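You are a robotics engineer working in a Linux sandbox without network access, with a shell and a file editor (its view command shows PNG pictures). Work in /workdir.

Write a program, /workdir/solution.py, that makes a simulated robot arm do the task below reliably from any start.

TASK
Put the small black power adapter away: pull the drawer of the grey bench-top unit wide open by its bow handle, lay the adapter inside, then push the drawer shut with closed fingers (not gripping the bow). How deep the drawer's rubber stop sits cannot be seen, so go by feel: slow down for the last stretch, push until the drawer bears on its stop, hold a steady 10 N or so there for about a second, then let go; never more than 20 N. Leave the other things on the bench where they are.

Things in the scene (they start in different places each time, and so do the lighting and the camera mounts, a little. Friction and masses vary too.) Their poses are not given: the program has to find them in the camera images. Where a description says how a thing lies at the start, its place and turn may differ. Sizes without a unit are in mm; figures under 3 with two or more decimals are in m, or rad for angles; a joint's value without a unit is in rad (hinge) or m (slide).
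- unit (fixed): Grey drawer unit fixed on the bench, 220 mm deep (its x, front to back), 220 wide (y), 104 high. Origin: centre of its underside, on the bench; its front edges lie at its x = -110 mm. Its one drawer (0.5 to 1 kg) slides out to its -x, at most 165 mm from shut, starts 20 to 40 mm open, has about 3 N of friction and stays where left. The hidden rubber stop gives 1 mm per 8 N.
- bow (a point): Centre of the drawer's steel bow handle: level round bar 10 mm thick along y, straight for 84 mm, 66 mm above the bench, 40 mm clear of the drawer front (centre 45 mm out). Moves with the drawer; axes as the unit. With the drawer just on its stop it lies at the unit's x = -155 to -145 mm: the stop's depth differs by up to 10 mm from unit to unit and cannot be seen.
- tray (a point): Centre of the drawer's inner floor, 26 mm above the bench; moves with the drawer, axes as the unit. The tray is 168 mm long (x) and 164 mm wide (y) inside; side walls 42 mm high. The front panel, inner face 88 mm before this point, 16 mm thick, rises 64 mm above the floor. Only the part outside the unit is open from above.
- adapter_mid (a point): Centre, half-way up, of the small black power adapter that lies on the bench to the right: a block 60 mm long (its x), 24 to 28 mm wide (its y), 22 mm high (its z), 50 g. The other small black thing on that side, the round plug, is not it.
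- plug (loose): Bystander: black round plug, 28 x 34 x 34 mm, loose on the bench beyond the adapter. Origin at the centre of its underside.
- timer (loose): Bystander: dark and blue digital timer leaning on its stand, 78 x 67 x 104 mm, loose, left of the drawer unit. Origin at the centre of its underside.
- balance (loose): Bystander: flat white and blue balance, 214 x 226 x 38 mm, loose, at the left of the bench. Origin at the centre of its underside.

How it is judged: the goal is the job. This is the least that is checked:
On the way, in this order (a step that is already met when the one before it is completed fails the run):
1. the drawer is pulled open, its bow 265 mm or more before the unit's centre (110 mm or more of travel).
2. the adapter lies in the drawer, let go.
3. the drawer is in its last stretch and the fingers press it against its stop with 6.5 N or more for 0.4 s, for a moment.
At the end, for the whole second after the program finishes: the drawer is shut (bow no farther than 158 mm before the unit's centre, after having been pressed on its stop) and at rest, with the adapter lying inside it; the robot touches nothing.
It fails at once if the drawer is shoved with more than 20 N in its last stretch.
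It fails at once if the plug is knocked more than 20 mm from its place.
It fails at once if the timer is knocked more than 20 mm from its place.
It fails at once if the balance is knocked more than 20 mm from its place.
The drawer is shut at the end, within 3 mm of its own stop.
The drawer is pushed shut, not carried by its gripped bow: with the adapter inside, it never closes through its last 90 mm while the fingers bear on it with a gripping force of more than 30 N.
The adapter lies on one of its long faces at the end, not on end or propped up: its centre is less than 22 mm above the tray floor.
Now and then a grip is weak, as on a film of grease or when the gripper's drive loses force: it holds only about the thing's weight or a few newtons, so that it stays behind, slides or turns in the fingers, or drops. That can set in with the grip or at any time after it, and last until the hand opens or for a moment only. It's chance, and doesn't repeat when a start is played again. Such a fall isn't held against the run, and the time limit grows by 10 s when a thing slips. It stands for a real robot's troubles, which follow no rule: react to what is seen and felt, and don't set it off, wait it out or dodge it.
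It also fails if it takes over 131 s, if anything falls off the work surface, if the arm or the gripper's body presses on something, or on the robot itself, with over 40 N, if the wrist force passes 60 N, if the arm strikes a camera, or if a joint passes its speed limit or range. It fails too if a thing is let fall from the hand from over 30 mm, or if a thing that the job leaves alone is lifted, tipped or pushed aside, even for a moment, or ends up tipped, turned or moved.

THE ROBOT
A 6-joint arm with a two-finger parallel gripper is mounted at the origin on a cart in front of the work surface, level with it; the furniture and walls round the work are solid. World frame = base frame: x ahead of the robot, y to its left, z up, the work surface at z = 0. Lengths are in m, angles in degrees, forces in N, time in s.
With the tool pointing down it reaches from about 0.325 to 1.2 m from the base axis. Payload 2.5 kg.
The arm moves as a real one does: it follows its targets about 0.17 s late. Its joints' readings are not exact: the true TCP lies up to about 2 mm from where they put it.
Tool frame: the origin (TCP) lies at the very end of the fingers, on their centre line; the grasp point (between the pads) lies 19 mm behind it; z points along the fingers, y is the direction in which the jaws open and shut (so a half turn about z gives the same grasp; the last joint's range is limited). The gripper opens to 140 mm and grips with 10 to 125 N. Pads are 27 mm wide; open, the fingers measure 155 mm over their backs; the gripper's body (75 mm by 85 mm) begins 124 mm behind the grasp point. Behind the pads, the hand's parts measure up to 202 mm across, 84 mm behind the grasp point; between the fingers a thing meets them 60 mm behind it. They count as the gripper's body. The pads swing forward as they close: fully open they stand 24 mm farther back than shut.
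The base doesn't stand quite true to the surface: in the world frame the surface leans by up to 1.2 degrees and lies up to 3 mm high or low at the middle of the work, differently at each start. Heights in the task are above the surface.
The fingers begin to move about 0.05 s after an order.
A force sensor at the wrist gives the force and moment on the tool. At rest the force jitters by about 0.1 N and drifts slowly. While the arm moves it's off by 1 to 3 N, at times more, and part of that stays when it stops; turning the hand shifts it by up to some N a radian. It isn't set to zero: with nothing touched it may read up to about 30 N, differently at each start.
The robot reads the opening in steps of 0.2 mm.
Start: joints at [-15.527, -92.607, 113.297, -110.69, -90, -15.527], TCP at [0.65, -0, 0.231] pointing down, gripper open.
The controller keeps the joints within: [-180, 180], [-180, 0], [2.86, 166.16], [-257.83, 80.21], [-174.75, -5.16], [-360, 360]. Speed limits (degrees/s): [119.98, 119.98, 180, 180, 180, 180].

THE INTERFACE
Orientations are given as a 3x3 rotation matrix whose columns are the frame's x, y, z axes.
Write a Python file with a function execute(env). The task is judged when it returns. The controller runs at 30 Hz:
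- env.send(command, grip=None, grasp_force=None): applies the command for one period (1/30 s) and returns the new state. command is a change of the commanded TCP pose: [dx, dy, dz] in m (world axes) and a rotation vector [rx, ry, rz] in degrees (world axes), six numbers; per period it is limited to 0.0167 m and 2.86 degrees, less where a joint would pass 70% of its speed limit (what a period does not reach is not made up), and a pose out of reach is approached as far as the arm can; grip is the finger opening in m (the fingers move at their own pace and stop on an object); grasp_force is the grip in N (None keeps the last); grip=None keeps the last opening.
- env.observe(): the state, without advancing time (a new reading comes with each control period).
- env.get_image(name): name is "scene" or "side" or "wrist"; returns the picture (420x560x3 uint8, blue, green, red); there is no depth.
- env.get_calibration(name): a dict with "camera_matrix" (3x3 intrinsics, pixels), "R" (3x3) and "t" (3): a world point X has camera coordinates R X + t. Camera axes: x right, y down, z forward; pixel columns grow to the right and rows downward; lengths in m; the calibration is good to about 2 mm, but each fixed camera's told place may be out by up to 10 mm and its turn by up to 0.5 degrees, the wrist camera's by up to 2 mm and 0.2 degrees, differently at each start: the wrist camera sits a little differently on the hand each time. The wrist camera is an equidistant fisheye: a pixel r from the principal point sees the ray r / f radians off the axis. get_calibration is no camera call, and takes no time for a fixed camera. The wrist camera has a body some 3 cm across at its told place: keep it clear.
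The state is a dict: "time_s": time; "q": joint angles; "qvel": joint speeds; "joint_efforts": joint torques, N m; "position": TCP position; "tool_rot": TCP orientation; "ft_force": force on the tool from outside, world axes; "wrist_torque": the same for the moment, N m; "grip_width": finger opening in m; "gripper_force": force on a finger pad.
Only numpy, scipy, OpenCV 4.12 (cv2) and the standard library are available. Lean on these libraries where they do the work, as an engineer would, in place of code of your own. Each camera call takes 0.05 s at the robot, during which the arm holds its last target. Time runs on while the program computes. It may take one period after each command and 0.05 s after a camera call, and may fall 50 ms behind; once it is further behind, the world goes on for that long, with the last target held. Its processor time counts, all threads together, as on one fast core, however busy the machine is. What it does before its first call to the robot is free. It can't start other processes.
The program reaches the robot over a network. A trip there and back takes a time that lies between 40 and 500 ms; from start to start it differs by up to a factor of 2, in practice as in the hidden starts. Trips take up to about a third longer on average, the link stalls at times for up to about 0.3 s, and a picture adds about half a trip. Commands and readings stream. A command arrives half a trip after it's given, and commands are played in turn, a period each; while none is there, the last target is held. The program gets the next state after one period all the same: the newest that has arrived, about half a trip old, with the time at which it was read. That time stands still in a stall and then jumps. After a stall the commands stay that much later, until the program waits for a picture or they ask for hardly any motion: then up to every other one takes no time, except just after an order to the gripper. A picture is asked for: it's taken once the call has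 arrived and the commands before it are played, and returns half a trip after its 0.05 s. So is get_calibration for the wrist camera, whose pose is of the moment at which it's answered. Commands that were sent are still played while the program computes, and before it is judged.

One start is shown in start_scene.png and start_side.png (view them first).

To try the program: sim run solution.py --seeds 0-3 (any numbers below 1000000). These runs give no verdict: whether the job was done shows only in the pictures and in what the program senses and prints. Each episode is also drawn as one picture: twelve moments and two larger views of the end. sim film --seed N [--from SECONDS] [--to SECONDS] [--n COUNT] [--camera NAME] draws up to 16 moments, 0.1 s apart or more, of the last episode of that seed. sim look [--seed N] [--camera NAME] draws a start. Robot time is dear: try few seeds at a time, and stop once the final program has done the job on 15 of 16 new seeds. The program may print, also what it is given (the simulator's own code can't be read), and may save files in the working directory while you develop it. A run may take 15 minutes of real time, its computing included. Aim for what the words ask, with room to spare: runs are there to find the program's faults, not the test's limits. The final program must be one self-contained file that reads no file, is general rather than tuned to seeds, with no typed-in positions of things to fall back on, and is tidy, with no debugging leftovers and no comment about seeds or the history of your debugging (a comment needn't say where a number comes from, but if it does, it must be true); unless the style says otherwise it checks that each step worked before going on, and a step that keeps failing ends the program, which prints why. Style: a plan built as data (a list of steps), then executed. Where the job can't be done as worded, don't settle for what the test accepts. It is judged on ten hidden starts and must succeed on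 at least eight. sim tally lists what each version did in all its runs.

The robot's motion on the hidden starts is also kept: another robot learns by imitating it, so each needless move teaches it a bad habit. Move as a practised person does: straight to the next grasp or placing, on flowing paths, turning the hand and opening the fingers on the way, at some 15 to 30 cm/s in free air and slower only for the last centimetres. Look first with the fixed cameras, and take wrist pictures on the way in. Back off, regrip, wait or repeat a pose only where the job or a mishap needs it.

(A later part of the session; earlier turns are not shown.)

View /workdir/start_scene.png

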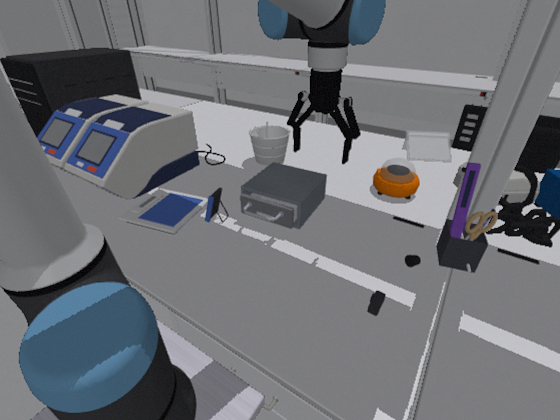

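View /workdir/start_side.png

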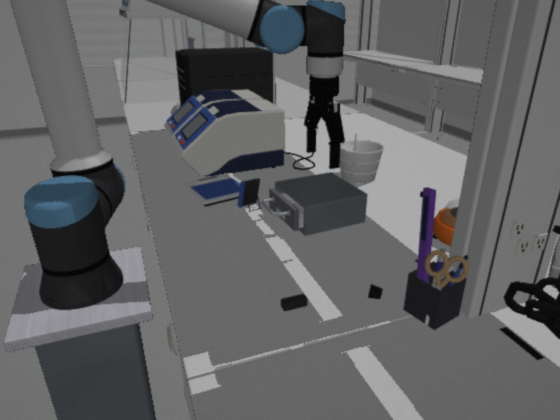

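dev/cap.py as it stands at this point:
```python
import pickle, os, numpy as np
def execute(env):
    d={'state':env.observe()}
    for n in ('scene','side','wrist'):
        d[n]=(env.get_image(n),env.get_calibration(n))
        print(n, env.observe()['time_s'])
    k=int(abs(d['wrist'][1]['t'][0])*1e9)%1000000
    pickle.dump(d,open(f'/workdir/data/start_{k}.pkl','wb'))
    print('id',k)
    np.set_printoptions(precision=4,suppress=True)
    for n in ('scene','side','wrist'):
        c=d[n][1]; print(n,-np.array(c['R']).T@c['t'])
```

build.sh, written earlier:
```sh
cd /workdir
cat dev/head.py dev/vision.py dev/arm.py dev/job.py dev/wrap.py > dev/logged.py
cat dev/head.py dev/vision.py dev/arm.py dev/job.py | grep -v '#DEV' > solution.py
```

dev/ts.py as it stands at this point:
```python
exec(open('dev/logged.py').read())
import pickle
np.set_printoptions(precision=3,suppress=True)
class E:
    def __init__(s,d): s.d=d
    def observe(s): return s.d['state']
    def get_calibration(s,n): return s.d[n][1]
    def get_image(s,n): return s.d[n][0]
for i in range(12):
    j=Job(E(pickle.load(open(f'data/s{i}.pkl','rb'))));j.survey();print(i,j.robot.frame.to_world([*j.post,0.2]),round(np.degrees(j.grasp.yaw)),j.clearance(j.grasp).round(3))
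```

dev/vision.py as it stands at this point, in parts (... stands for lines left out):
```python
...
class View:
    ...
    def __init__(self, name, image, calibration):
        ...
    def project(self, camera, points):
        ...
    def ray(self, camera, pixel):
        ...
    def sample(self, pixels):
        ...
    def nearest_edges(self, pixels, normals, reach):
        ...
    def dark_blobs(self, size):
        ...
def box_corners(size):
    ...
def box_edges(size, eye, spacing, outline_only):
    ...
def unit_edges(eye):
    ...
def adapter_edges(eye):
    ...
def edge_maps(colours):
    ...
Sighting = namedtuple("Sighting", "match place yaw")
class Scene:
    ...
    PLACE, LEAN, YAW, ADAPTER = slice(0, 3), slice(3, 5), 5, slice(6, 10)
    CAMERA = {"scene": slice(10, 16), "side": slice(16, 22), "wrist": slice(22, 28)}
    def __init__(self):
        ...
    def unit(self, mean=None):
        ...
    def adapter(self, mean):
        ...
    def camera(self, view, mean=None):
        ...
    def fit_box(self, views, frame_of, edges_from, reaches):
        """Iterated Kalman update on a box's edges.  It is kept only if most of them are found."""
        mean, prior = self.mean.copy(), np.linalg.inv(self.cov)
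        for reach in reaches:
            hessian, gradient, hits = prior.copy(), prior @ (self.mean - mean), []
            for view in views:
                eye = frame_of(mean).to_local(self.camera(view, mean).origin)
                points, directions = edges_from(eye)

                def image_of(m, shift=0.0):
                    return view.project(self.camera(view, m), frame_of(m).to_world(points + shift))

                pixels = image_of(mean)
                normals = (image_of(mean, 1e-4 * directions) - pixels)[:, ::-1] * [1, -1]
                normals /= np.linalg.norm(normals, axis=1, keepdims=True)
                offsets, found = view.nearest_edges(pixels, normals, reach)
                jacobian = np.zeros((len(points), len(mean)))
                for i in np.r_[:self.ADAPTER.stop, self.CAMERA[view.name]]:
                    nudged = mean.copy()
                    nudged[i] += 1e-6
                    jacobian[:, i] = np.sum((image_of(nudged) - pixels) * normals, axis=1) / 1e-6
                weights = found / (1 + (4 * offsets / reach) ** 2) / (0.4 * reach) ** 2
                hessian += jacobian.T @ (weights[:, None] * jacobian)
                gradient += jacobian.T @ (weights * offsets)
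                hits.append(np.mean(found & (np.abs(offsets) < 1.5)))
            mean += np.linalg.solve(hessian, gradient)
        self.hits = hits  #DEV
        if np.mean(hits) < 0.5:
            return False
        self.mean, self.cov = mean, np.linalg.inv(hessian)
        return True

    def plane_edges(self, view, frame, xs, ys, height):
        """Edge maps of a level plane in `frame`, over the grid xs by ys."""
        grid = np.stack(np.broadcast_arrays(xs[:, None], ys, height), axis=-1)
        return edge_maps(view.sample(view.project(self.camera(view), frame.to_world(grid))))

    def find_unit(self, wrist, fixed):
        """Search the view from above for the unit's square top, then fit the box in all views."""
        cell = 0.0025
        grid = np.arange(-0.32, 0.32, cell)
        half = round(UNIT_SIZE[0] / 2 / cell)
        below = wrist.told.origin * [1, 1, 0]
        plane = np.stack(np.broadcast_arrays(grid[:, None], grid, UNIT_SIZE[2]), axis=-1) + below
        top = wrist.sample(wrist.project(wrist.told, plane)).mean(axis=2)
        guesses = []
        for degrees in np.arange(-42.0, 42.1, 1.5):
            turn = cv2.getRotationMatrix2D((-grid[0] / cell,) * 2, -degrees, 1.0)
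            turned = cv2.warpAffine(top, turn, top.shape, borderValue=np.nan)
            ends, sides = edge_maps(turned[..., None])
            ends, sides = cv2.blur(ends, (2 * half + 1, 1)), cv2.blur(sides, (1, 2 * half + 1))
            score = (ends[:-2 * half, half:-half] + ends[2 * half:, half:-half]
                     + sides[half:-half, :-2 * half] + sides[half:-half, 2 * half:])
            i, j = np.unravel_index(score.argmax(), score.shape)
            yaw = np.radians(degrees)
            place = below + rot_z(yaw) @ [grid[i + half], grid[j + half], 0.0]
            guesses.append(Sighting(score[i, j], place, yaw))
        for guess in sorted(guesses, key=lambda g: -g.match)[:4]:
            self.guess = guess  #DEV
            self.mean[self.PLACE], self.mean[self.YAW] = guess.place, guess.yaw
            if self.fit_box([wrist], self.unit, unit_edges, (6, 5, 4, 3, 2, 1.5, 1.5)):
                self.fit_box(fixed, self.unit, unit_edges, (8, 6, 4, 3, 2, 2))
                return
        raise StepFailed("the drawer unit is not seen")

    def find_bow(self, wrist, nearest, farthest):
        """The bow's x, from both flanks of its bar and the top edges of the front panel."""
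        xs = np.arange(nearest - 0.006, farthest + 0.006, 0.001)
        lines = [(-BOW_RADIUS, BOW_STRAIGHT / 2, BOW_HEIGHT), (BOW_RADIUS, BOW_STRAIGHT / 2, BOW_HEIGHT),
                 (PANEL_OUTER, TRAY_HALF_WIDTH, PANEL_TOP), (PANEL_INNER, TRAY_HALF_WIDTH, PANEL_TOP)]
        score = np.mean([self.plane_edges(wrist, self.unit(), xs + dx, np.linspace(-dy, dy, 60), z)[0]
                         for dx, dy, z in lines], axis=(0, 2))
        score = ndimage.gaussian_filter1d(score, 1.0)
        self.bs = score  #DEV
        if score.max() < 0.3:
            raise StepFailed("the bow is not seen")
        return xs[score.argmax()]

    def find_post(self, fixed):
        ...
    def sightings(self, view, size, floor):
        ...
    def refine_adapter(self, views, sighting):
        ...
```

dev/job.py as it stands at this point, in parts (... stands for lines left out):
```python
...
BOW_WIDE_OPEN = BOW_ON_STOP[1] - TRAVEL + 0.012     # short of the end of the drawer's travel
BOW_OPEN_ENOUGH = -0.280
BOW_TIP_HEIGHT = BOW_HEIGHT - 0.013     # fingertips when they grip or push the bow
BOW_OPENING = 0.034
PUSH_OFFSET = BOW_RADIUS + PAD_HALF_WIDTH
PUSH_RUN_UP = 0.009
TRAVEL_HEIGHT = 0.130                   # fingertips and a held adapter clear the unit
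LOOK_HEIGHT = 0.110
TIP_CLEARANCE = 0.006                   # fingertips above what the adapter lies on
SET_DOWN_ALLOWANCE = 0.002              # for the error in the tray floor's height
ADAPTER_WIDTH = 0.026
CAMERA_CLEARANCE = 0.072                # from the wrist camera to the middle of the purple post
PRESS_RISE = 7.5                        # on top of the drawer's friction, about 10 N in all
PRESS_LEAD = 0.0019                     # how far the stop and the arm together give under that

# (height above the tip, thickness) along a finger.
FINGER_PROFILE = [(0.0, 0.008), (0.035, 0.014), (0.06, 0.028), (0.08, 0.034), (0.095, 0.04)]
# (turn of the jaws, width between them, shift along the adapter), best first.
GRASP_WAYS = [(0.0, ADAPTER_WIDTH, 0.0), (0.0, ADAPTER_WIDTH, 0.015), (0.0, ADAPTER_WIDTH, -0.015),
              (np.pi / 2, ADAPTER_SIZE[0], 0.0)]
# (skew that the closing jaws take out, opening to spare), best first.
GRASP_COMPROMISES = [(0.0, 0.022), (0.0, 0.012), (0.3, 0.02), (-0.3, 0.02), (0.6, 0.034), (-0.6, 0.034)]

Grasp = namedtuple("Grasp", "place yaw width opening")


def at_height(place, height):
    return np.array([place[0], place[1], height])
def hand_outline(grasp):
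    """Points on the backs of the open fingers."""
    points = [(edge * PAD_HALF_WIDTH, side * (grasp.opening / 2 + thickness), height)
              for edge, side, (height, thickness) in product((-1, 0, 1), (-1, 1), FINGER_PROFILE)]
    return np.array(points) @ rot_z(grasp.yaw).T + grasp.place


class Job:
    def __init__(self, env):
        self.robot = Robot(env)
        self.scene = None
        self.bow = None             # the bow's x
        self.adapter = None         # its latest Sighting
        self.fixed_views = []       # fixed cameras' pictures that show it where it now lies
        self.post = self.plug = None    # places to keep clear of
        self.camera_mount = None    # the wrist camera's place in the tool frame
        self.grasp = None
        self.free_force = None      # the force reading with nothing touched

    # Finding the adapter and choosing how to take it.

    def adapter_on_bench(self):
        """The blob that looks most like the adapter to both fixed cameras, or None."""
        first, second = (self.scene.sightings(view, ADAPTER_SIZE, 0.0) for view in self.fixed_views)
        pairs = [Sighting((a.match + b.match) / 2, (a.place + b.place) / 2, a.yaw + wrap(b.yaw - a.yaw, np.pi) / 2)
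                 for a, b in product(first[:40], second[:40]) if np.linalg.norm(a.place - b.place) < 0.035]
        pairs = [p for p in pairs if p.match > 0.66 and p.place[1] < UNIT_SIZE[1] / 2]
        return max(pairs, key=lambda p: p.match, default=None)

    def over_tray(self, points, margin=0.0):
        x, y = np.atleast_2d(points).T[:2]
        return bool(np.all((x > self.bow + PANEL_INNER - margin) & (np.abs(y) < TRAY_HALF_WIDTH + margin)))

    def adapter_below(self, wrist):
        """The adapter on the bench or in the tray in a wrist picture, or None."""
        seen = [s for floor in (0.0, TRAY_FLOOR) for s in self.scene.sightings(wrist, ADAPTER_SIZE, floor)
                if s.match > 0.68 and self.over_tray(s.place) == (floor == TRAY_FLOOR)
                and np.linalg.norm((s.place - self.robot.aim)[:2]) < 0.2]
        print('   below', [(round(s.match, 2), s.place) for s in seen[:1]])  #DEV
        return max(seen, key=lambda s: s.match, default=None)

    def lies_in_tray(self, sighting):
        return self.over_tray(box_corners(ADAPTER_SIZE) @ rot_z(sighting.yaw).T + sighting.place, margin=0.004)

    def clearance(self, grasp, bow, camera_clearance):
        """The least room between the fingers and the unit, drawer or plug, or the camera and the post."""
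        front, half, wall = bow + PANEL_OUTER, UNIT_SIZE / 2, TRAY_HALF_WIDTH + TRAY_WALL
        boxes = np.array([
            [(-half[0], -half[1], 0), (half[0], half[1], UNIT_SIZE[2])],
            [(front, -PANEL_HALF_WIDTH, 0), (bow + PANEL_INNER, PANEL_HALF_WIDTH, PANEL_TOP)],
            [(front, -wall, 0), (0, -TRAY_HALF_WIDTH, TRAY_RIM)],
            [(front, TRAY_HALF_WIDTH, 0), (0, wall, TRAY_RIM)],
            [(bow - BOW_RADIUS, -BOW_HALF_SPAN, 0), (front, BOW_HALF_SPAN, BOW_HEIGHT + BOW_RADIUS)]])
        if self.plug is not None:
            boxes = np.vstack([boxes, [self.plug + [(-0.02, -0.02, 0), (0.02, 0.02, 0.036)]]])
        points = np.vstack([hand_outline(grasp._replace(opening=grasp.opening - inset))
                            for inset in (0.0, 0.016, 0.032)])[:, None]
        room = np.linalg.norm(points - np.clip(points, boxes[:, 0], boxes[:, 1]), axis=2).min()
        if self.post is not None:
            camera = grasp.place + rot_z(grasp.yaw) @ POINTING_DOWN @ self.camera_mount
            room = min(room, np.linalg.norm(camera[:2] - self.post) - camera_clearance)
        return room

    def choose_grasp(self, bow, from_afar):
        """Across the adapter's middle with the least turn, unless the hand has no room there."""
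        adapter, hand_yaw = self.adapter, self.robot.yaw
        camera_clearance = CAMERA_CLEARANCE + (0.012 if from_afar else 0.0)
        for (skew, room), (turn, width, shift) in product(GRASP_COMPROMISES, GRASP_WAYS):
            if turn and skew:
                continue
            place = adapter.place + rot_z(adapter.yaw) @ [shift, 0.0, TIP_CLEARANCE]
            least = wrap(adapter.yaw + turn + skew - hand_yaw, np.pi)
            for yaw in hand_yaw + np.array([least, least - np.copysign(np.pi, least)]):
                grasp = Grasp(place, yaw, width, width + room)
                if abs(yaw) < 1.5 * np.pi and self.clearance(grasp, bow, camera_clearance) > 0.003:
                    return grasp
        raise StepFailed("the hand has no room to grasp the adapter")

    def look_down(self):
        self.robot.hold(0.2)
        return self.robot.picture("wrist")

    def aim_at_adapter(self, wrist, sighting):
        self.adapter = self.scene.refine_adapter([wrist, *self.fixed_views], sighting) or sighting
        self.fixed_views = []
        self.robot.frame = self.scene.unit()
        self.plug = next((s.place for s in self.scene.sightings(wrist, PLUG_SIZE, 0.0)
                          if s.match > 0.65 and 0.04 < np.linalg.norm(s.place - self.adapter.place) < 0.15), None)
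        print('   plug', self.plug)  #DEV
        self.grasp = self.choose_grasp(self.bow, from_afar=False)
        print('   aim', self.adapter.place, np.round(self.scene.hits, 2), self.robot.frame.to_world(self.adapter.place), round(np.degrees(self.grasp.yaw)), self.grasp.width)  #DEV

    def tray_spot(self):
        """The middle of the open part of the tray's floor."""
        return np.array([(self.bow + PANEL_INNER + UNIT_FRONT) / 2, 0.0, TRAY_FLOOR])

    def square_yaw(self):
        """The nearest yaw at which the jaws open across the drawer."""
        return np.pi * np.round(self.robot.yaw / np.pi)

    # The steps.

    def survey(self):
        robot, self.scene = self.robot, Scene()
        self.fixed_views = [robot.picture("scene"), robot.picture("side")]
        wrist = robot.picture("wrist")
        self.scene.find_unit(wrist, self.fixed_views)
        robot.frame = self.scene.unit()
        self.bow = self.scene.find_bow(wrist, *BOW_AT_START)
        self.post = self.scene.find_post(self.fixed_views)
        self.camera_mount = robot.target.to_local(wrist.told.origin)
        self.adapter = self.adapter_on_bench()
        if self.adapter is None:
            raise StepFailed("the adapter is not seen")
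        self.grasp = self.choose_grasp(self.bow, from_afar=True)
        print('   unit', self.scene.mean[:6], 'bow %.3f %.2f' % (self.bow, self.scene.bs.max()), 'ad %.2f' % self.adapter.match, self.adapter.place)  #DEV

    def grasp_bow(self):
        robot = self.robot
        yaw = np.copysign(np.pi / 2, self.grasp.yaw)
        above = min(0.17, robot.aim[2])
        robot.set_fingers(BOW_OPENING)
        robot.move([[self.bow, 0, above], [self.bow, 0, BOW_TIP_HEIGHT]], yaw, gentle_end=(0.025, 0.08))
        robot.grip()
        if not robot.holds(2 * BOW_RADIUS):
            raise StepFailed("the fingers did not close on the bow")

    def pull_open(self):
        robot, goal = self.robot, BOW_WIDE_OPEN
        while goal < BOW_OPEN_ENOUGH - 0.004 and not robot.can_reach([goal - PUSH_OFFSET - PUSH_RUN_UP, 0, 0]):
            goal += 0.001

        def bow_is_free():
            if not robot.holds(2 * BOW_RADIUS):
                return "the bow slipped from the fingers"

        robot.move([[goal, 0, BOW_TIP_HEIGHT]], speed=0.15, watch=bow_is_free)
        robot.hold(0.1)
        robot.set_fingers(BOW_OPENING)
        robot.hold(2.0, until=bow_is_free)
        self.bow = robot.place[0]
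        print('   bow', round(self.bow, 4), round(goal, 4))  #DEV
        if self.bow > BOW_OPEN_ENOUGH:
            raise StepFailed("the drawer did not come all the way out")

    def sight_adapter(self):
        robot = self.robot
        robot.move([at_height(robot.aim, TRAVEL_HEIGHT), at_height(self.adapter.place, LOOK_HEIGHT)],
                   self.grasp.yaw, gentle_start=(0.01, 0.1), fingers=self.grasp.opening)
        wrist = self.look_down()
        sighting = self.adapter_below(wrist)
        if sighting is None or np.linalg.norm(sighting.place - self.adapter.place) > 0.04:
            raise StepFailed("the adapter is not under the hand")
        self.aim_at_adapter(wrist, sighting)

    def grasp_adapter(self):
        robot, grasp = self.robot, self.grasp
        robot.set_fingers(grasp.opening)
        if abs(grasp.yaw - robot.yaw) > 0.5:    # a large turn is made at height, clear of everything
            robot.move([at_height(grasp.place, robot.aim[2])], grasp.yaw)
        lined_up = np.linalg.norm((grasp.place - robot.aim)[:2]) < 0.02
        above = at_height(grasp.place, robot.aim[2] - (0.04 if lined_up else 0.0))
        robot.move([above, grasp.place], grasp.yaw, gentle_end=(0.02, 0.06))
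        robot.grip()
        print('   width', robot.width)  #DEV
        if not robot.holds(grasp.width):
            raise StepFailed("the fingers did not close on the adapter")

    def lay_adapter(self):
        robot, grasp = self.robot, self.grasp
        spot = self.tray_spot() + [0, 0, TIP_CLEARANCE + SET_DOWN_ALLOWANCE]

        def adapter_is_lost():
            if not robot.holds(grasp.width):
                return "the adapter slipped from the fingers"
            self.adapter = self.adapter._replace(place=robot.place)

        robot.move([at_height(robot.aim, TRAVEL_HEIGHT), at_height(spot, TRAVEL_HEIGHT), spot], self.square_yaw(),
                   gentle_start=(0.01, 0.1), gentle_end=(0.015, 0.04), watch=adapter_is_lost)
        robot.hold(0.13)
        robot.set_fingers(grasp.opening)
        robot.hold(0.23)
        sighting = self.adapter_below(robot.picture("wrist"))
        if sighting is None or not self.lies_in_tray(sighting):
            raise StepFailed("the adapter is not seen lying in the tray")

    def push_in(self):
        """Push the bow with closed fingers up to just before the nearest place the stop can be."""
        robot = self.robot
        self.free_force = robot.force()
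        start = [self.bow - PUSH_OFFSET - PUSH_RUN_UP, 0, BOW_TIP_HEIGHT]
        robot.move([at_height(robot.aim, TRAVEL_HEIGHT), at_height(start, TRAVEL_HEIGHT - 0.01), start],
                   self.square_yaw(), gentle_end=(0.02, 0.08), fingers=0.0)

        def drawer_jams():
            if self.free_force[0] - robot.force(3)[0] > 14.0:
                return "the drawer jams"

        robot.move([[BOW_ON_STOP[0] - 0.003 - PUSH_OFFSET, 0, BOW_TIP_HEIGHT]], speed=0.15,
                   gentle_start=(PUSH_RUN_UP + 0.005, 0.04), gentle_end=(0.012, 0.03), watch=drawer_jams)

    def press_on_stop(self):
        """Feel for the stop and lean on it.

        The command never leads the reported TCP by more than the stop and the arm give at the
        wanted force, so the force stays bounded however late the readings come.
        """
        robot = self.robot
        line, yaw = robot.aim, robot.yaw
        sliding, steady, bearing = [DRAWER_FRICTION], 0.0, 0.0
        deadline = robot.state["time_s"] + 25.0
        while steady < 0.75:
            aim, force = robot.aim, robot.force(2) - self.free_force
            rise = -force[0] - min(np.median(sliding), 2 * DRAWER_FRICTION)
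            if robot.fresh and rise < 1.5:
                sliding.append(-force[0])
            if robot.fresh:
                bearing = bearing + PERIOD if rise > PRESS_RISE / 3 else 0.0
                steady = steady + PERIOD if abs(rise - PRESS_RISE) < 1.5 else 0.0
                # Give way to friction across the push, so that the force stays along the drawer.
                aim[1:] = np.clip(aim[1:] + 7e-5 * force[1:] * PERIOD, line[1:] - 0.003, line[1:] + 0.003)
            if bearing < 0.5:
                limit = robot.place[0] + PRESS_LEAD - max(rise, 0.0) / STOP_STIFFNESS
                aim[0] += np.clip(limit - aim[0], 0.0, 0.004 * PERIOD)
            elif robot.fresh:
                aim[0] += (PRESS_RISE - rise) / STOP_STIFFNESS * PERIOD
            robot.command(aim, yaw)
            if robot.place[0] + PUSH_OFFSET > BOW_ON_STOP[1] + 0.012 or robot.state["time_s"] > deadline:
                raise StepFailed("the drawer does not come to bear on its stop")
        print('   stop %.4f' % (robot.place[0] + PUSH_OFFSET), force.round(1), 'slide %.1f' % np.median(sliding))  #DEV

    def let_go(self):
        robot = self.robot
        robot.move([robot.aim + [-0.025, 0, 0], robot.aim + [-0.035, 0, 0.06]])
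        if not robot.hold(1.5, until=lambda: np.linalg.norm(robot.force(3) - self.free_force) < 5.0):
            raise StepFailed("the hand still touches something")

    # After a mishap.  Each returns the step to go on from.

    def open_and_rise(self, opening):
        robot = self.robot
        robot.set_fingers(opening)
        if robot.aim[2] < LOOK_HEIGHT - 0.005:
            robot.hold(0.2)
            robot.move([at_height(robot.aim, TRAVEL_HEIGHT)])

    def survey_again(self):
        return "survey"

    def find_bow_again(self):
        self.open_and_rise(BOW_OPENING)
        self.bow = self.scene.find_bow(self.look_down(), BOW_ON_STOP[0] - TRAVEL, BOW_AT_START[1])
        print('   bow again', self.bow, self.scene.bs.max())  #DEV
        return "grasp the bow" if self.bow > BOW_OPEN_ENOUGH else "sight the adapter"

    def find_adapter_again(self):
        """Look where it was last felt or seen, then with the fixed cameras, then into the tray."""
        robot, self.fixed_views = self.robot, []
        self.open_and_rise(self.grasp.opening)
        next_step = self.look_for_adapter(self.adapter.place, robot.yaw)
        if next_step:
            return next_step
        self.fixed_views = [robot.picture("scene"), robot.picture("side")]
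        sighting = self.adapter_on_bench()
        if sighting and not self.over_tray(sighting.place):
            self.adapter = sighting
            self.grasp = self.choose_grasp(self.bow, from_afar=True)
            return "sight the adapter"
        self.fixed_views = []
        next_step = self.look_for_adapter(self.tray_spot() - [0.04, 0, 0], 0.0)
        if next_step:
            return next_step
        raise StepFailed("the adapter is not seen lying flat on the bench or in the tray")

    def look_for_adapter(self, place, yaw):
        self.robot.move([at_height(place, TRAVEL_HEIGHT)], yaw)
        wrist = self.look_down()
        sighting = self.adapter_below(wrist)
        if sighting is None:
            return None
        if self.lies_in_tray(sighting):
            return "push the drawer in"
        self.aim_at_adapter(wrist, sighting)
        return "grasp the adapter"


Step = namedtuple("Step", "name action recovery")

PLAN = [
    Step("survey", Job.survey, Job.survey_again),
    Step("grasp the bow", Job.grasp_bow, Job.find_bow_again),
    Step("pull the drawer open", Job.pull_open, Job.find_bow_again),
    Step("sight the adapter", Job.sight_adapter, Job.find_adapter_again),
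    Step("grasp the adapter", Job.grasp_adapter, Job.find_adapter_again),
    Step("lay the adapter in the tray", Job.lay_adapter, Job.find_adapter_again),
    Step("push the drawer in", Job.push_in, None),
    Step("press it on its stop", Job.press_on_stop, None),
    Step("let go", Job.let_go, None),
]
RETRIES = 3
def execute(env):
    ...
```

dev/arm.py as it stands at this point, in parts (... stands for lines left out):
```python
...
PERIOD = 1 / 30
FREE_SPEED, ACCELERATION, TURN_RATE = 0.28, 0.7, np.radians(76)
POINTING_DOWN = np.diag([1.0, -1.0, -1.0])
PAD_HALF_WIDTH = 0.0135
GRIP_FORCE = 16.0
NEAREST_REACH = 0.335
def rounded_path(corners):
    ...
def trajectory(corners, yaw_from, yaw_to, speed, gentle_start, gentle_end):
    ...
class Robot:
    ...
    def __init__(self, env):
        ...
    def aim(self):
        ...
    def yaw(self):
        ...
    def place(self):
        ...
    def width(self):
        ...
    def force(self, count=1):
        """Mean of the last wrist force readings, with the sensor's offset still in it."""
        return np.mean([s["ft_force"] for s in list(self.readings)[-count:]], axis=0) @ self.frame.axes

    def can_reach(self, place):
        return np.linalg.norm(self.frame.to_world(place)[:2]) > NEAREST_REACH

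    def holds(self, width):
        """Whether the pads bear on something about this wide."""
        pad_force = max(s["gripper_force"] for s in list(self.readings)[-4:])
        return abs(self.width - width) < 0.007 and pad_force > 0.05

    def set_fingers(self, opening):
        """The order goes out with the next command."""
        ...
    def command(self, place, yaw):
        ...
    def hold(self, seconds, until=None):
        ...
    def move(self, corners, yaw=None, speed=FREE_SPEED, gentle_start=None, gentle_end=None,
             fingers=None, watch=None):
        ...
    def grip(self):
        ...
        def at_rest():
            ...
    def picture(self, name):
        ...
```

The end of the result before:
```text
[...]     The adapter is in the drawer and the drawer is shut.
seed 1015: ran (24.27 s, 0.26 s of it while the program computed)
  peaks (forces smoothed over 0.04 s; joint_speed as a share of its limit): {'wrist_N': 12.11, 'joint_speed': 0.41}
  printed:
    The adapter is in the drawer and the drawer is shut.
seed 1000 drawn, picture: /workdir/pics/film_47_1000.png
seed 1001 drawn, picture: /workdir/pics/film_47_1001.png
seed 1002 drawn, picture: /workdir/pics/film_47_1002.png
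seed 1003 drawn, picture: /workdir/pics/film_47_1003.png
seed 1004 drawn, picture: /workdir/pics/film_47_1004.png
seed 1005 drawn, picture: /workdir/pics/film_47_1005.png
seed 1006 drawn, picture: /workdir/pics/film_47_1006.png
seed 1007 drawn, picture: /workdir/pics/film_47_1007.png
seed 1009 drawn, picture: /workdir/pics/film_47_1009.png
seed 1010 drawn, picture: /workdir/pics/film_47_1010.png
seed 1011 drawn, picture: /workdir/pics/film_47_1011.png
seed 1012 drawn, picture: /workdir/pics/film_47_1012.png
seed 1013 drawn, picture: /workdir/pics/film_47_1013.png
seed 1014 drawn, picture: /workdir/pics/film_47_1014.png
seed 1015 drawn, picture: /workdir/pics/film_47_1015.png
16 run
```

```bash
cd /workdir; sim run dev/cap.py --seeds 1008 | grep id\ ; mv data/start_*.pkl data/s12.pkl; sim run dev/logged.py --seeds 1014 | tee /tmp/o | tail -18; k=$(grep ' log ' /tmp/o | awk '{print $2}'); sim run dev/cap.py --seeds 100-119 >/dev/null; i=13; for f in data/start_*.pkl; do mv $f data/s$i.pkl; i=$((i+1)); done; echo $i
python3 - $k <<'E'
import pickle,numpy as np,cv2,sys
d=pickle.load(open('data/s12.pkl','rb'));r=pickle.load(open(f'data/run_{sys.argv[1]}.pkl','rb'))
cv2.imwrite('pics/z.png',np.vstack([np.hstack([d[n][0] for n in('scene','side','wrist')]),np.hstack([p[1] for p in r['pics'][-3:]])]))
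E
```

View /workdir/pics/z.png

```text
    id 325021
    6.3 sight the adapter
       below [(0.84, array([-0.2892, -0.1135,  0.    ]))]
       plug None
       aim [-0.2897 -0.113  -0.0001] [0.98 1.   1.  ] [ 0.4601 -0.176  -0.0039] -83 0.026
    8.3 grasp the adapter
       width 0.031831
    10.3 lay the adapter in the tray
       below []
    Step 'lay the adapter in the tray' failed: the adapter is not seen lying in the tray.
       below [(0.85, array([-0.1876, -0.0025,  0.026 ]))]
    15.6 push the drawer in
    18.9 press it on its stop
       stop -0.1471 [-11.   -0.7   4.8] slide 3.1
    24.4 let go
    The adapter is in the drawer and the drawer is shut.
    log 71932
seed 1014 drawn, picture: /workdir/pics/film_49_1014.png
1 run
33
```

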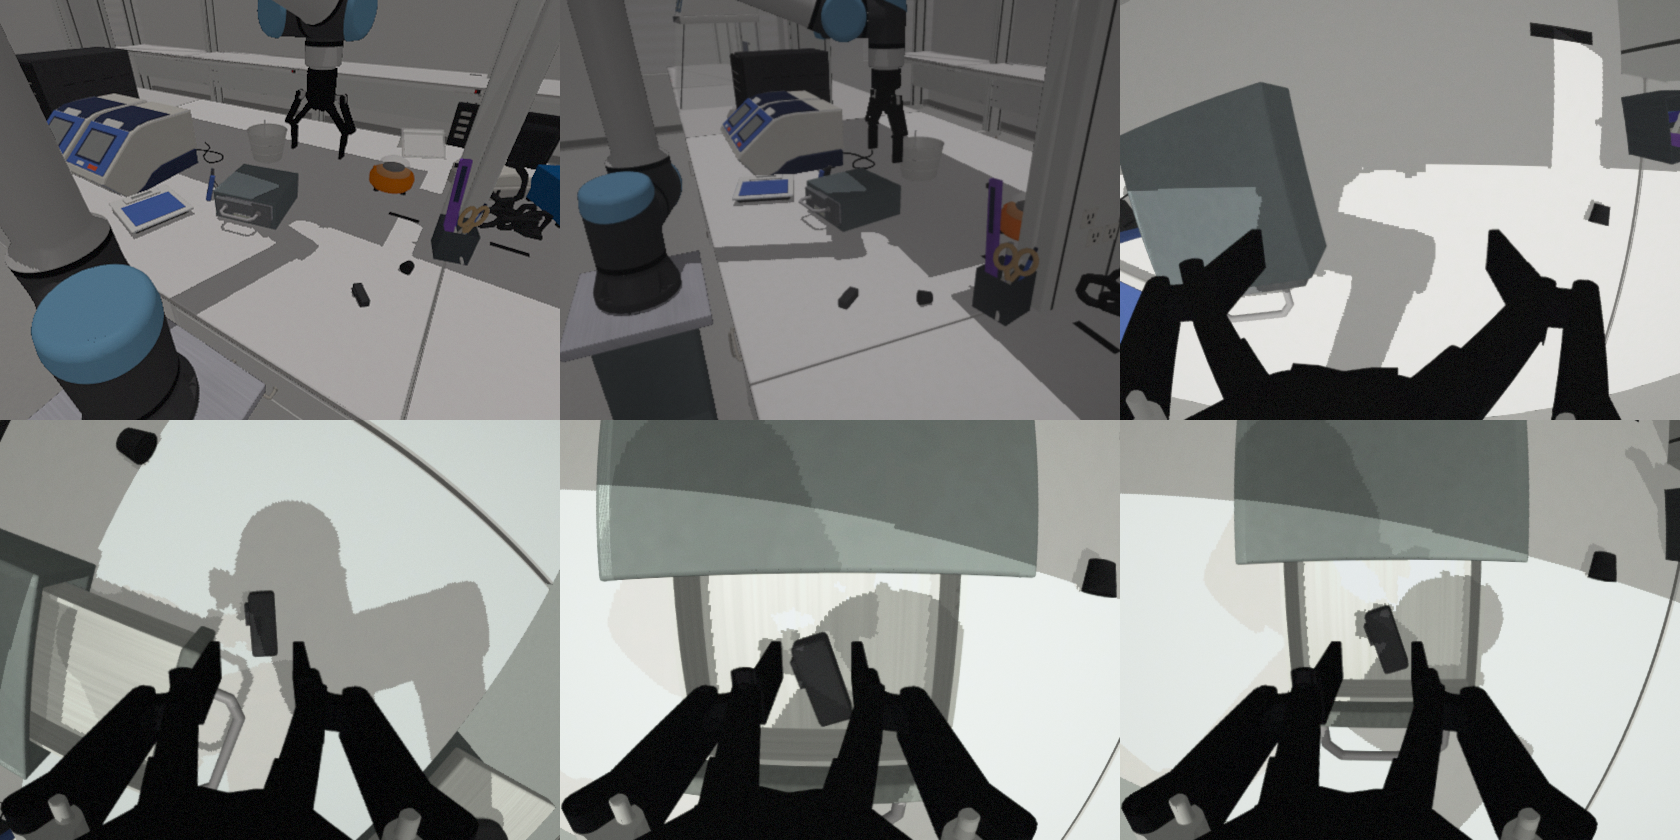

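```bash
cd /workdir; sed -i 's/np.arange(-0.32, 0.32, cell)/np.arange(-0.45, 0.45, cell)/; s/np.arange(-42.0, 42.1, 1.5)/np.arange(-30.0, 30.1, 1.5)/' dev/vision.py; sed -i 's/^\( *\)self.fit_box(fixed, self.unit/\1self.wh = self.hits  #DEV\n&/' dev/vision.py; sh dev/build.sh; cat > dev/ts2.py <<'E'
exec(open('dev/ts.py').read().split('for i in range(12)')[0])
import time
for i in range(33):
    j=Job(E(pickle.load(open(f'data/s{i}.pkl','rb'))));t=time.process_time()
    try: j.survey();print(i,'g %.2f'%j.scene.guess.match,np.round(j.scene.wh,2),np.round(j.scene.hits,2),round(np.degrees(j.grasp.yaw)),j.grasp[2:],'%.2f'%(time.process_time()-t))
    except StepFailed as e: print('FAIL',e,j.scene.guess);print(i,j.scene.hits)
E
OMP_NUM_THREADS=1 python3 dev/ts2.py | paste - -
```

```text
   unit [ 0.74  -0.    -0.001  0.012  0.004 -0.191] bow -0.178 0.74 ad 0.84 [-0.127 -0.364  0.   ]	0 g 3.35 [0.86] [0.73 0.79] 36 (0.026, 0.048) 0.25
   unit [ 0.764  0.038 -0.005 -0.003  0.014  0.182] bow -0.183 0.81 ad 0.79 [-0.253 -0.283  0.   ]	1 g 3.14 [0.71] [0.89 0.83] 21 (0.026, 0.048) 0.24
   unit [ 0.744  0.125 -0.002  0.012 -0.004 -0.164] bow -0.174 0.49 ad 0.83 [-0.241 -0.392  0.   ]	2 g 3.16 [0.99] [0.72 1.  ] 72 (0.026, 0.048) 0.21
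   unit [ 0.733  0.083 -0.001  0.007 -0.015  0.035] bow -0.189 0.69 ad 0.85 [-0.236 -0.429  0.   ]	3 g 3.81 [1.] [0.72 0.7 ] 24 (0.026, 0.048) 0.21
   unit [ 0.792 -0.    -0.003 -0.001  0.01  -0.164] bow -0.187 0.88 ad 0.86 [-0.302 -0.327  0.   ]	4 g 2.79 [0.59] [0.98 0.87] 54 (0.026, 0.048) 0.22
   unit [ 0.727  0.074 -0.004  0.017  0.    -0.085] bow -0.176 0.76 ad 0.85 [-0.065 -0.427  0.   ]	5 g 3.66 [1.] [0.98 0.89] -126 (0.026, 0.048) 0.22
   unit [ 0.722  0.134 -0.     0.005  0.01  -0.048] bow -0.179 0.61 ad 0.88 [-0.243 -0.491  0.   ]	6 g 3.86 [1.] [0.98 0.76] -54 (0.026, 0.048) 0.23
   unit [ 0.661  0.059 -0.     0.015 -0.007 -0.107] bow -0.188 0.78 ad 0.84 [-0.12  -0.406  0.   ]	7 g 3.36 [0.92] [0.83 0.86] 72 (0.026, 0.048) 0.21
   unit [ 0.672  0.118 -0.003 -0.003  0.006  0.117] bow -0.169 0.47 ad 0.79 [-0.162 -0.35   0.   ]	8 g 3.35 [0.96] [0.9  0.88] -9 (0.026, 0.048) 0.23
   unit [ 0.689 -0.061 -0.003 -0.003  0.007  0.112] bow -0.169 0.51 ad 0.84 [-0.32  -0.251  0.   ]	9 g 3.49 [1.] [0.98 0.78] -21 (0.026, 0.048) 0.23
   unit [ 0.74  -0.067 -0.005  0.005  0.014 -0.138] bow -0.179 0.79 ad 0.83 [-0.235 -0.161  0.   ]	10 g 3.44 [0.87] [0.87 0.98] 57 (0.026, 0.048) 0.19
   unit [ 0.683 -0.049 -0.004 -0.013 -0.005 -0.188] bow -0.193 0.77 ad 0.81 [-0.019 -0.307  0.   ]	11 g 3.52 [0.91] [0.75 1.  ] 84 (0.026, 0.048) 0.20
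   unit [ 0.644  0.214  0.003  0.012 -0.01   0.197] bow -0.171 0.54 ad 0.83 [-0.288 -0.406  0.   ]	12 g 2.54 [0.85] [0.75 0.72] 30 (0.026, 0.048) 0.18
   unit [ 0.741  0.186 -0.001  0.002  0.011  0.008] bow -0.183 0.50 ad 0.83 [-0.303 -0.454  0.   ]	13 g 3.83 [1.] [0.98 0.81] 18 (0.026, 0.048) 0.22
   unit [ 0.768  0.032  0.    -0.01  -0.018  0.042] bow -0.187 0.78 ad 0.86 [-0.373 -0.29   0.   ]	14 g 2.86 [0.6] [0.99 0.95] -21 (0.026, 0.048) 0.23
   unit [ 0.677 -0.083  0.001 -0.006 -0.004  0.067] bow -0.173 0.59 ad 0.82 [-0.225 -0.139  0.   ]	15 g 3.52 [1.] [0.98 0.98] 33 (0.026, 0.048) 0.26
   unit [ 0.727  0.008 -0.002 -0.006 -0.011 -0.189] bow -0.181 0.83 ad 0.83 [-0.126 -0.353  0.   ]	16 g 3.87 [1.] [0.98 0.91] 84 (0.026, 0.048) 0.25
   unit [ 0.705  0.155 -0.005  0.009 -0.001 -0.078] bow -0.189 0.40 ad 0.82 [-0.194 -0.512  0.   ]	17 g 3.46 [1.] [0.72 0.75] 27 (0.026, 0.048) 0.25
   unit [ 0.706 -0.025 -0.004 -0.004  0.003  0.098] bow -0.174 0.61 ad 0.82 [-0.165 -0.178  0.   ]	18 g 3.33 [1.] [0.96 0.99] -57 (0.026, 0.048) 0.28
   unit [ 0.742  0.146 -0.004  0.007  0.009 -0.148] bow -0.184 0.38 ad 0.85 [-0.057 -0.448  0.   ]	19 g 3.68 [0.99] [0.72 0.84] 183 (0.026, 0.048) 0.28
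   unit [ 0.762 -0.088 -0.001 -0.006 -0.009  0.083] bow -0.187 0.75 ad 0.83 [-0.239 -0.119  0.   ]	20 g 3.04 [0.68] [0.97 0.87] 54 (0.026, 0.048) 0.25
   unit [ 0.744  0.065 -0.003  0.019  0.    -0.054] bow -0.174 0.73 ad 0.84 [-0.148 -0.376  0.   ]	21 g 3.43 [0.86] [0.99 0.87] -30 (0.026, 0.048) 0.27
   unit [ 0.703  0.008 -0.004  0.002 -0.008  0.145] bow -0.181 0.80 ad 0.87 [-0.367 -0.246  0.   ]	22 g 3.65 [0.99] [1.   0.98] -81 (0.026, 0.048) 0.27
   unit [ 0.72   0.018  0.001  0.001 -0.016  0.003] bow -0.175 0.67 ad 0.84 [-0.268 -0.35   0.   ]	23 g 3.65 [1.] [0.89 0.93] 81 (0.026, 0.048) 0.29
   unit [ 0.712 -0.058 -0.002  0.005  0.001  0.046] bow -0.172 0.56 ad 0.83 [-0.1   -0.215  0.   ]	24 g 3.35 [1.] [0.98 0.97] 45 (0.026, 0.048) 0.30
   unit [ 0.677  0.029 -0.005 -0.001  0.003  0.13 ] bow -0.180 0.79 ad 0.88 [-0.302 -0.293  0.   ]	25 g 3.78 [1.] [0.99 0.99] -66 (0.026, 0.048) 0.31
   unit [ 0.761  0.105  0.001  0.019 -0.012 -0.013] bow -0.175 0.63 ad 0.84 [-0.324 -0.299  0.   ]	26 g 2.70 [0.7] [0.96 0.92] -54 (0.026, 0.048) 0.28
   unit [ 0.694  0.235 -0.002  0.014 -0.003 -0.114] bow -0.177 0.31 ad 0.87 [-0.12  -0.522  0.   ]	27 g 3.02 [0.76] [0.98 0.91] -24 (0.026, 0.048) 0.28
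   unit [ 0.706  0.022  0.     0.007 -0.016 -0.06 ] bow -0.182 0.71 ad 0.85 [-0.097 -0.378  0.   ]	28 g 3.84 [0.99] [0.77 0.95] -51 (0.026, 0.048) 0.30
   unit [ 0.748  0.074  0.001  0.006 -0.007  0.18 ] bow -0.176 0.82 ad 0.81 [-0.258 -0.299  0.   ]	29 g 3.44 [0.81] [0.97 0.77] 39 (0.026, 0.048) 0.29
   unit [ 0.725  0.192 -0.004  0.001  0.009 -0.184] bow -0.179 0.43 ad 0.83 [-0.271 -0.515  0.   ]	30 g 3.47 [1.] [0.98 0.88] 33 (0.026, 0.048) 0.27
   unit [ 0.801  0.013 -0.002  0.01  -0.002 -0.143] bow -0.179 0.84 ad 0.85 [-0.294 -0.342  0.   ]	31 g 2.88 [0.57] [0.98 0.89] 12 (0.026, 0.048) 0.34
   unit [ 0.72   0.124  0.001 -0.016 -0.005 -0.067] bow -0.181 0.57 ad 0.86 [-0.218 -0.41   0.   ]	32 g 3.79 [0.99] [0.99 0.9 ] -18 (0.026, 0.048) 0.30
```

```bash
cd /workdir; python3 - <<'E'
s=open('dev/vision.py').read()
s=s.replace('''                hits.append(np.mean(found & (np.abs(offsets) < 1.5)))
''','''                in_picture = np.all((pixels > 0) & (pixels < view.image.shape[1::-1]), axis=1)
                hits.append(np.sum(found & (np.abs(offsets) < 1.5)) / max(in_picture.sum(), len(pixels) / 2))
''').replace("if np.mean(hits) < 0.5:","if np.mean(hits) < 0.6:")
s=s.replace('''    def find_unit(self, wrist, fixed):
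        """Search the view from above for the unit's square top, then fit the box in all views."""
        cell = 0.0025
''','''    @classmethod
    def with_unit(cls, view, others, around):
        """Search one view for the unit's square top and fit the box in all.  None if nothing fits."""
        cell = 0.0025 if view.name == "wrist" else 0.005
''').replace("below = wrist.told.origin * [1, 1, 0]","below = around * [1, 1, 0]").replace("wrist.sample(wrist.project(wrist.told, plane))","view.sample(view.project(view.told, plane))")
a=s.index("            self.guess = guess");b=s.index("    def find_bow")
s=s[:a]+'''            scene = cls()
            scene.guess = guess  #DEV
            scene.mean[cls.PLACE], scene.mean[cls.YAW] = guess.place, guess.yaw
            if (scene.fit_box([view], scene.unit, unit_edges, (6, 5, 4, 3, 2, 1.5, 1.5))
                    and scene.fit_box(others, scene.unit, unit_edges, (8, 6, 4, 3, 2, 2))):
                return scene
        return None

'''+s[b:]
s=s.replace("def find_bow(self, wrist, nearest, farthest):","def find_bow(self, wrist, nearest, farthest, clarity=0.3):").replace("and the top edges of the front panel.","and the top edges of the front panel, or None.")
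s=s.replace('''        if score.max() < 0.3:
            raise StepFailed("the bow is not seen")
        return xs[score.argmax()]
''','''        return xs[score.argmax()] if score.max() > clarity else None
''')
open('dev/vision.py','w').write(s)
s=open('dev/job.py').read()
a=s.index("    def survey(self)");b=s.index("        self.post = self.scene.find_post")
s=s[:a]+'''    def survey(self):
        robot = self.robot
        scene_view, side_view = self.fixed_views = [robot.picture("scene"), robot.picture("side")]
        wrist = robot.picture("wrist")
        around = wrist.told.origin
        self.scene = Scene.with_unit(wrist, self.fixed_views, around)
        if self.scene:
            self.bow = self.scene.find_bow(wrist, *BOW_AT_START, clarity=0.42)
        else:
            self.scene = (Scene.with_unit(scene_view, [side_view], around)
                          or Scene.with_unit(side_view, [scene_view], around))
        if self.scene is None:
            raise StepFailed("the drawer unit is not seen")
        robot.frame = self.scene.unit()
'''+s[b:]
a=s.index("        self.grasp = self.choose_grasp(self.bow, from_afar=True)\n        print('   unit'");b=s.index("    def grasp_bow")
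s=s[:a]+'''        self.grasp = self.choose_grasp(BOW_WIDE_OPEN, from_afar=True)
        print('   unit', self.scene.mean[:6], 'bow', self.bow and round(self.bow, 3), 'ad %.2f' % self.adapter.match, self.adapter.place)  #DEV

    def sight_bow(self):
        """If the survey had no clear view of the bow, take a wrist picture on the way to it."""
        if self.bow is not None:
            return
        robot = self.robot
        robot.move([[UNIT_FRONT, np.clip(robot.aim[1], -0.05, 0.05), 0.21]])
        wrist = self.look_down()
        scene = Scene.with_unit(wrist, self.fixed_views, wrist.told.origin)
        self.bow = scene and scene.find_bow(wrist, *BOW_AT_START)
        if self.bow is None:
            raise StepFailed("the bow is not seen")
        self.scene, robot.frame = scene, scene.unit()
        self.post = scene.find_post(self.fixed_views)
        self.adapter = self.adapter_on_bench() or self.adapter
        print('   unit', self.scene.mean[:6], 'bow', self.bow, scene.bs.max())  #DEV

'''+s[b:]
s=s.replace('''    def find_bow_again''','''    def sight_bow_again(self):
        return "sight the bow"

    def find_bow_again''')
s=s.replace('''BOW_AT_START[1])
''','''BOW_AT_START[1])
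        if self.bow is None:
            raise StepFailed("the bow is not seen")
''')
s=s.replace('''    Step("grasp the bow"''','''    Step("sight the bow", Job.sight_bow, Job.sight_bow_again),
    Step("grasp the bow"''')
s=s.replace('''        if not robot.holds(grasp.width):
            raise StepFailed("the fingers did not close on the adapter")
''','''        if not (grasp.width - 0.007 < robot.width < grasp.opening - 0.004 and robot.holds(robot.width)):
            raise StepFailed("the fingers did not close on the adapter")
''')
s=s.replace('''            if not robot.holds(grasp.width):
                return "the adapter''','''            if not robot.holds(max(grasp.width, robot.width)):
                return "the adapter''')
s=s.replace('''        robot.set_fingers(grasp.opening)
        robot.hold(0.23)''','''        robot.set_fingers(robot.width + FINGER_ROOM)
        robot.hold(0.23)''').replace("self.open_and_rise(self.grasp.opening)","self.open_and_rise(max(self.grasp.opening, robot.width))")
s=s.replace("ADAPTER_WIDTH = 0.026\n","ADAPTER_WIDTH = 0.026\nFINGER_ROOM = 0.022                     # opening to spare round the adapter\n").replace("[(0.0, 0.022), (0.0","[(0.0, FINGER_ROOM), (0.0")
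open('dev/job.py','w').write(s)
s=open('dev/arm.py').read()
s=s.replace('''    def holds(self, width):
        """Whether the pads bear on something about this wide."""''','''    def holds(self, width, widest=None):
        """Whether the pads bear on something about this wide (or, held askew, up to `widest`)."""''').replace("return abs(self.width - width) < 0.007 and","return width - 0.007 < self.width < (widest or width + 0.007) and")
open('dev/arm.py','w').write(s)
s=open('dev/job.py').read()
s=s.replace("not (grasp.width - 0.007 < robot.width < grasp.opening - 0.004 and robot.holds(robot.width))","not robot.holds(grasp.width, grasp.opening - 0.004)").replace("robot.holds(max(grasp.width, robot.width))","robot.holds(grasp.width, grasp.opening)")
open('dev/job.py','w').write(s)
E
sh dev/build.sh; cat > dev/ts2.py <<'E'
exec(open('dev/ts.py').read().split('for i in range(12)')[0])
for i in range(33):
    j=Job(E(pickle.load(open(f'data/s{i}.pkl','rb'))))
    j.survey();a,b=j.fixed_views;c=np.array([.727,-.015,.4])
    print(i,j.grasp[2:],*[s and ((s.mean[:2]-j.scene.mean[:2])*1e3).round() for s in (Scene.with_unit(a,[b],c),Scene.with_unit(b,[a],c))])
E
OMP_NUM_THREADS=1 python3 dev/ts2.py | paste - -
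```

```text
   unit [ 0.74  -0.    -0.001  0.012  0.004 -0.191] bow -0.178 ad 0.84 [-0.127 -0.364  0.   ]	0 (0.026, 0.048) [-7. -4.] [-7. -5.]
   unit [ 0.764  0.038 -0.005 -0.003  0.014  0.182] bow -0.183 ad 0.79 [-0.253 -0.283  0.   ]	1 (0.026, 0.048) [ 4. -3.] [-1. -6.]
   unit [ 0.744  0.125 -0.002  0.012 -0.004 -0.164] bow -0.174 ad 0.83 [-0.241 -0.392  0.   ]	2 (0.026, 0.048) [-7.  4.] [-5.  3.]
   unit [ 0.733  0.083 -0.001  0.007 -0.015  0.035] bow -0.189 ad 0.85 [-0.236 -0.429  0.   ]	3 (0.026, 0.048) [4. 6.] None
   unit [ 0.792 -0.    -0.003 -0.001  0.01  -0.164] bow -0.187 ad 0.86 [-0.302 -0.327  0.   ]	4 (0.026, 0.048) [-5. -1.] [-8. -3.]
   unit [ 0.727  0.074 -0.004  0.017  0.    -0.085] bow -0.176 ad 0.85 [-0.065 -0.427  0.   ]	5 (0.026, 0.048) [-1.  4.] [-4.  0.]
   unit [ 0.722  0.134 -0.     0.005  0.01  -0.048] bow -0.179 ad 0.88 [-0.243 -0.491  0.   ]	6 (0.026, 0.048) [1. 5.] [-1.  2.]
   unit [ 0.661  0.059 -0.     0.015 -0.007 -0.107] bow -0.188 ad 0.84 [-0.12  -0.406  0.   ]	7 (0.026, 0.048) [-5.  1.] [-8. -2.]
   unit [ 0.672  0.118 -0.003 -0.003  0.006  0.117] bow -0.169 ad 0.79 [-0.162 -0.35   0.   ]	8 (0.026, 0.048) [ 7. -4.] [ 6. -5.]
   unit [ 0.689 -0.061 -0.003 -0.003  0.007  0.112] bow -0.169 ad 0.84 [-0.32  -0.251  0.   ]	9 (0.026, 0.048) [-7.  6.] [-9.  4.]
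   unit [ 0.74  -0.067 -0.005  0.005  0.014 -0.138] bow -0.179 ad 0.83 [-0.235 -0.161  0.   ]	10 (0.026, 0.048) [-3.  0.] [-5. -1.]
   unit [ 0.683 -0.049 -0.004 -0.013 -0.005 -0.188] bow -0.193 ad 0.81 [-0.019 -0.307  0.   ]	11 (0.026, 0.048) [-5.  2.] [-5.  1.]
   unit [ 0.644  0.214  0.003  0.012 -0.01   0.197] bow -0.171 ad 0.83 [-0.288 -0.406  0.   ]	12 (0.026, 0.048) [ 3. -3.] None
   unit [ 0.741  0.186 -0.001  0.002  0.011  0.008] bow -0.183 ad 0.83 [-0.303 -0.454  0.   ]	13 (0.026, 0.048) [4. 2.] [ 2. -2.]
   unit [ 0.768  0.032  0.    -0.01  -0.018  0.042] bow -0.187 ad 0.86 [-0.373 -0.29   0.   ]	14 (0.026, 0.048) [ 8. 10.] [7. 8.]
   unit [ 0.677 -0.083  0.001 -0.006 -0.004  0.067] bow -0.173 ad 0.82 [-0.225 -0.139  0.   ]	15 (0.026, 0.048) [-2. -2.] [-1. -0.]
   unit [ 0.727  0.008 -0.002 -0.006 -0.011 -0.189] bow -0.181 ad 0.83 [-0.126 -0.353  0.   ]	16 (0.026, 0.048) [9. 3.] [8. 3.]
   unit [ 0.705  0.155 -0.005  0.009 -0.001 -0.078] bow None ad 0.82 [-0.194 -0.512  0.   ]	17 (0.026, 0.048) [-10.  -7.] [ -7. -13.]
   unit [ 0.706 -0.025 -0.004 -0.004  0.003  0.098] bow -0.174 ad 0.82 [-0.165 -0.178  0.   ]	18 (0.026, 0.048) [14.  4.] None
   unit [ 0.742  0.146 -0.004  0.007  0.009 -0.148] bow None ad 0.85 [-0.057 -0.448  0.   ]	19 (0.026, 0.048) [-6. -1.] [-6. -2.]
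   unit [ 0.762 -0.088 -0.001 -0.006 -0.009  0.083] bow -0.187 ad 0.83 [-0.239 -0.119  0.   ]	20 (0.026, 0.048) [-2.  7.] [-3.  6.]
   unit [ 0.744  0.065 -0.003  0.019  0.    -0.054] bow -0.174 ad 0.84 [-0.148 -0.376  0.   ]	21 (0.026, 0.048) [-5. -6.] [-6. -7.]
   unit [ 0.703  0.008 -0.004  0.002 -0.008  0.145] bow -0.181 ad 0.87 [-0.367 -0.246  0.   ]	22 (0.026, 0.048) [-6.  3.] [-6.  3.]
   unit [ 0.72   0.018  0.001  0.001 -0.016  0.003] bow -0.175 ad 0.84 [-0.268 -0.35   0.   ]	23 (0.026, 0.048) [11.  3.] [ 6. -1.]
   unit [ 0.712 -0.058 -0.002  0.005  0.001  0.046] bow -0.172 ad 0.83 [-0.1   -0.215  0.   ]	24 (0.026, 0.048) [-6.  9.] [-6.  7.]
   unit [ 0.677  0.029 -0.005 -0.001  0.003  0.13 ] bow -0.18 ad 0.88 [-0.302 -0.293  0.   ]	25 (0.026, 0.048) [ 5. -2.] [ 6. -1.]
   unit [ 0.761  0.105  0.001  0.019 -0.012 -0.013] bow -0.175 ad 0.84 [-0.324 -0.299  0.   ]	26 (0.026, 0.048) [-1.  6.] [-3.  4.]
   unit [ 0.694  0.235 -0.002  0.014 -0.003 -0.114] bow None ad 0.87 [-0.12  -0.522  0.   ]	27 (0.026, 0.048) [-5. -4.] [-3. -2.]
   unit [ 0.706  0.022  0.     0.007 -0.016 -0.06 ] bow -0.182 ad 0.85 [-0.097 -0.378  0.   ]	28 (0.026, 0.048) [ 2. -2.] [ 2. -1.]
   unit [ 0.748  0.074  0.001  0.006 -0.007  0.18 ] bow -0.176 ad 0.81 [-0.258 -0.299  0.   ]	29 (0.026, 0.048) [-4.  3.] [-4.  2.]
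   unit [ 0.725  0.192 -0.004  0.001  0.009 -0.184] bow -0.179 ad 0.83 [-0.271 -0.515  0.   ]	30 (0.026, 0.048) [7. 3.] [-1. -5.]
   unit [ 0.801  0.013 -0.002  0.01  -0.002 -0.143] bow -0.179 ad 0.85 [-0.294 -0.342  0.   ]	31 (0.026, 0.048) [-4. -0.] [1. 2.]
   unit [ 0.72   0.124  0.001 -0.016 -0.005 -0.067] bow -0.181 ad 0.86 [-0.218 -0.41   0.   ]	32 (0.026, 0.048) [ 4. 13.] [ 4. 13.]
```

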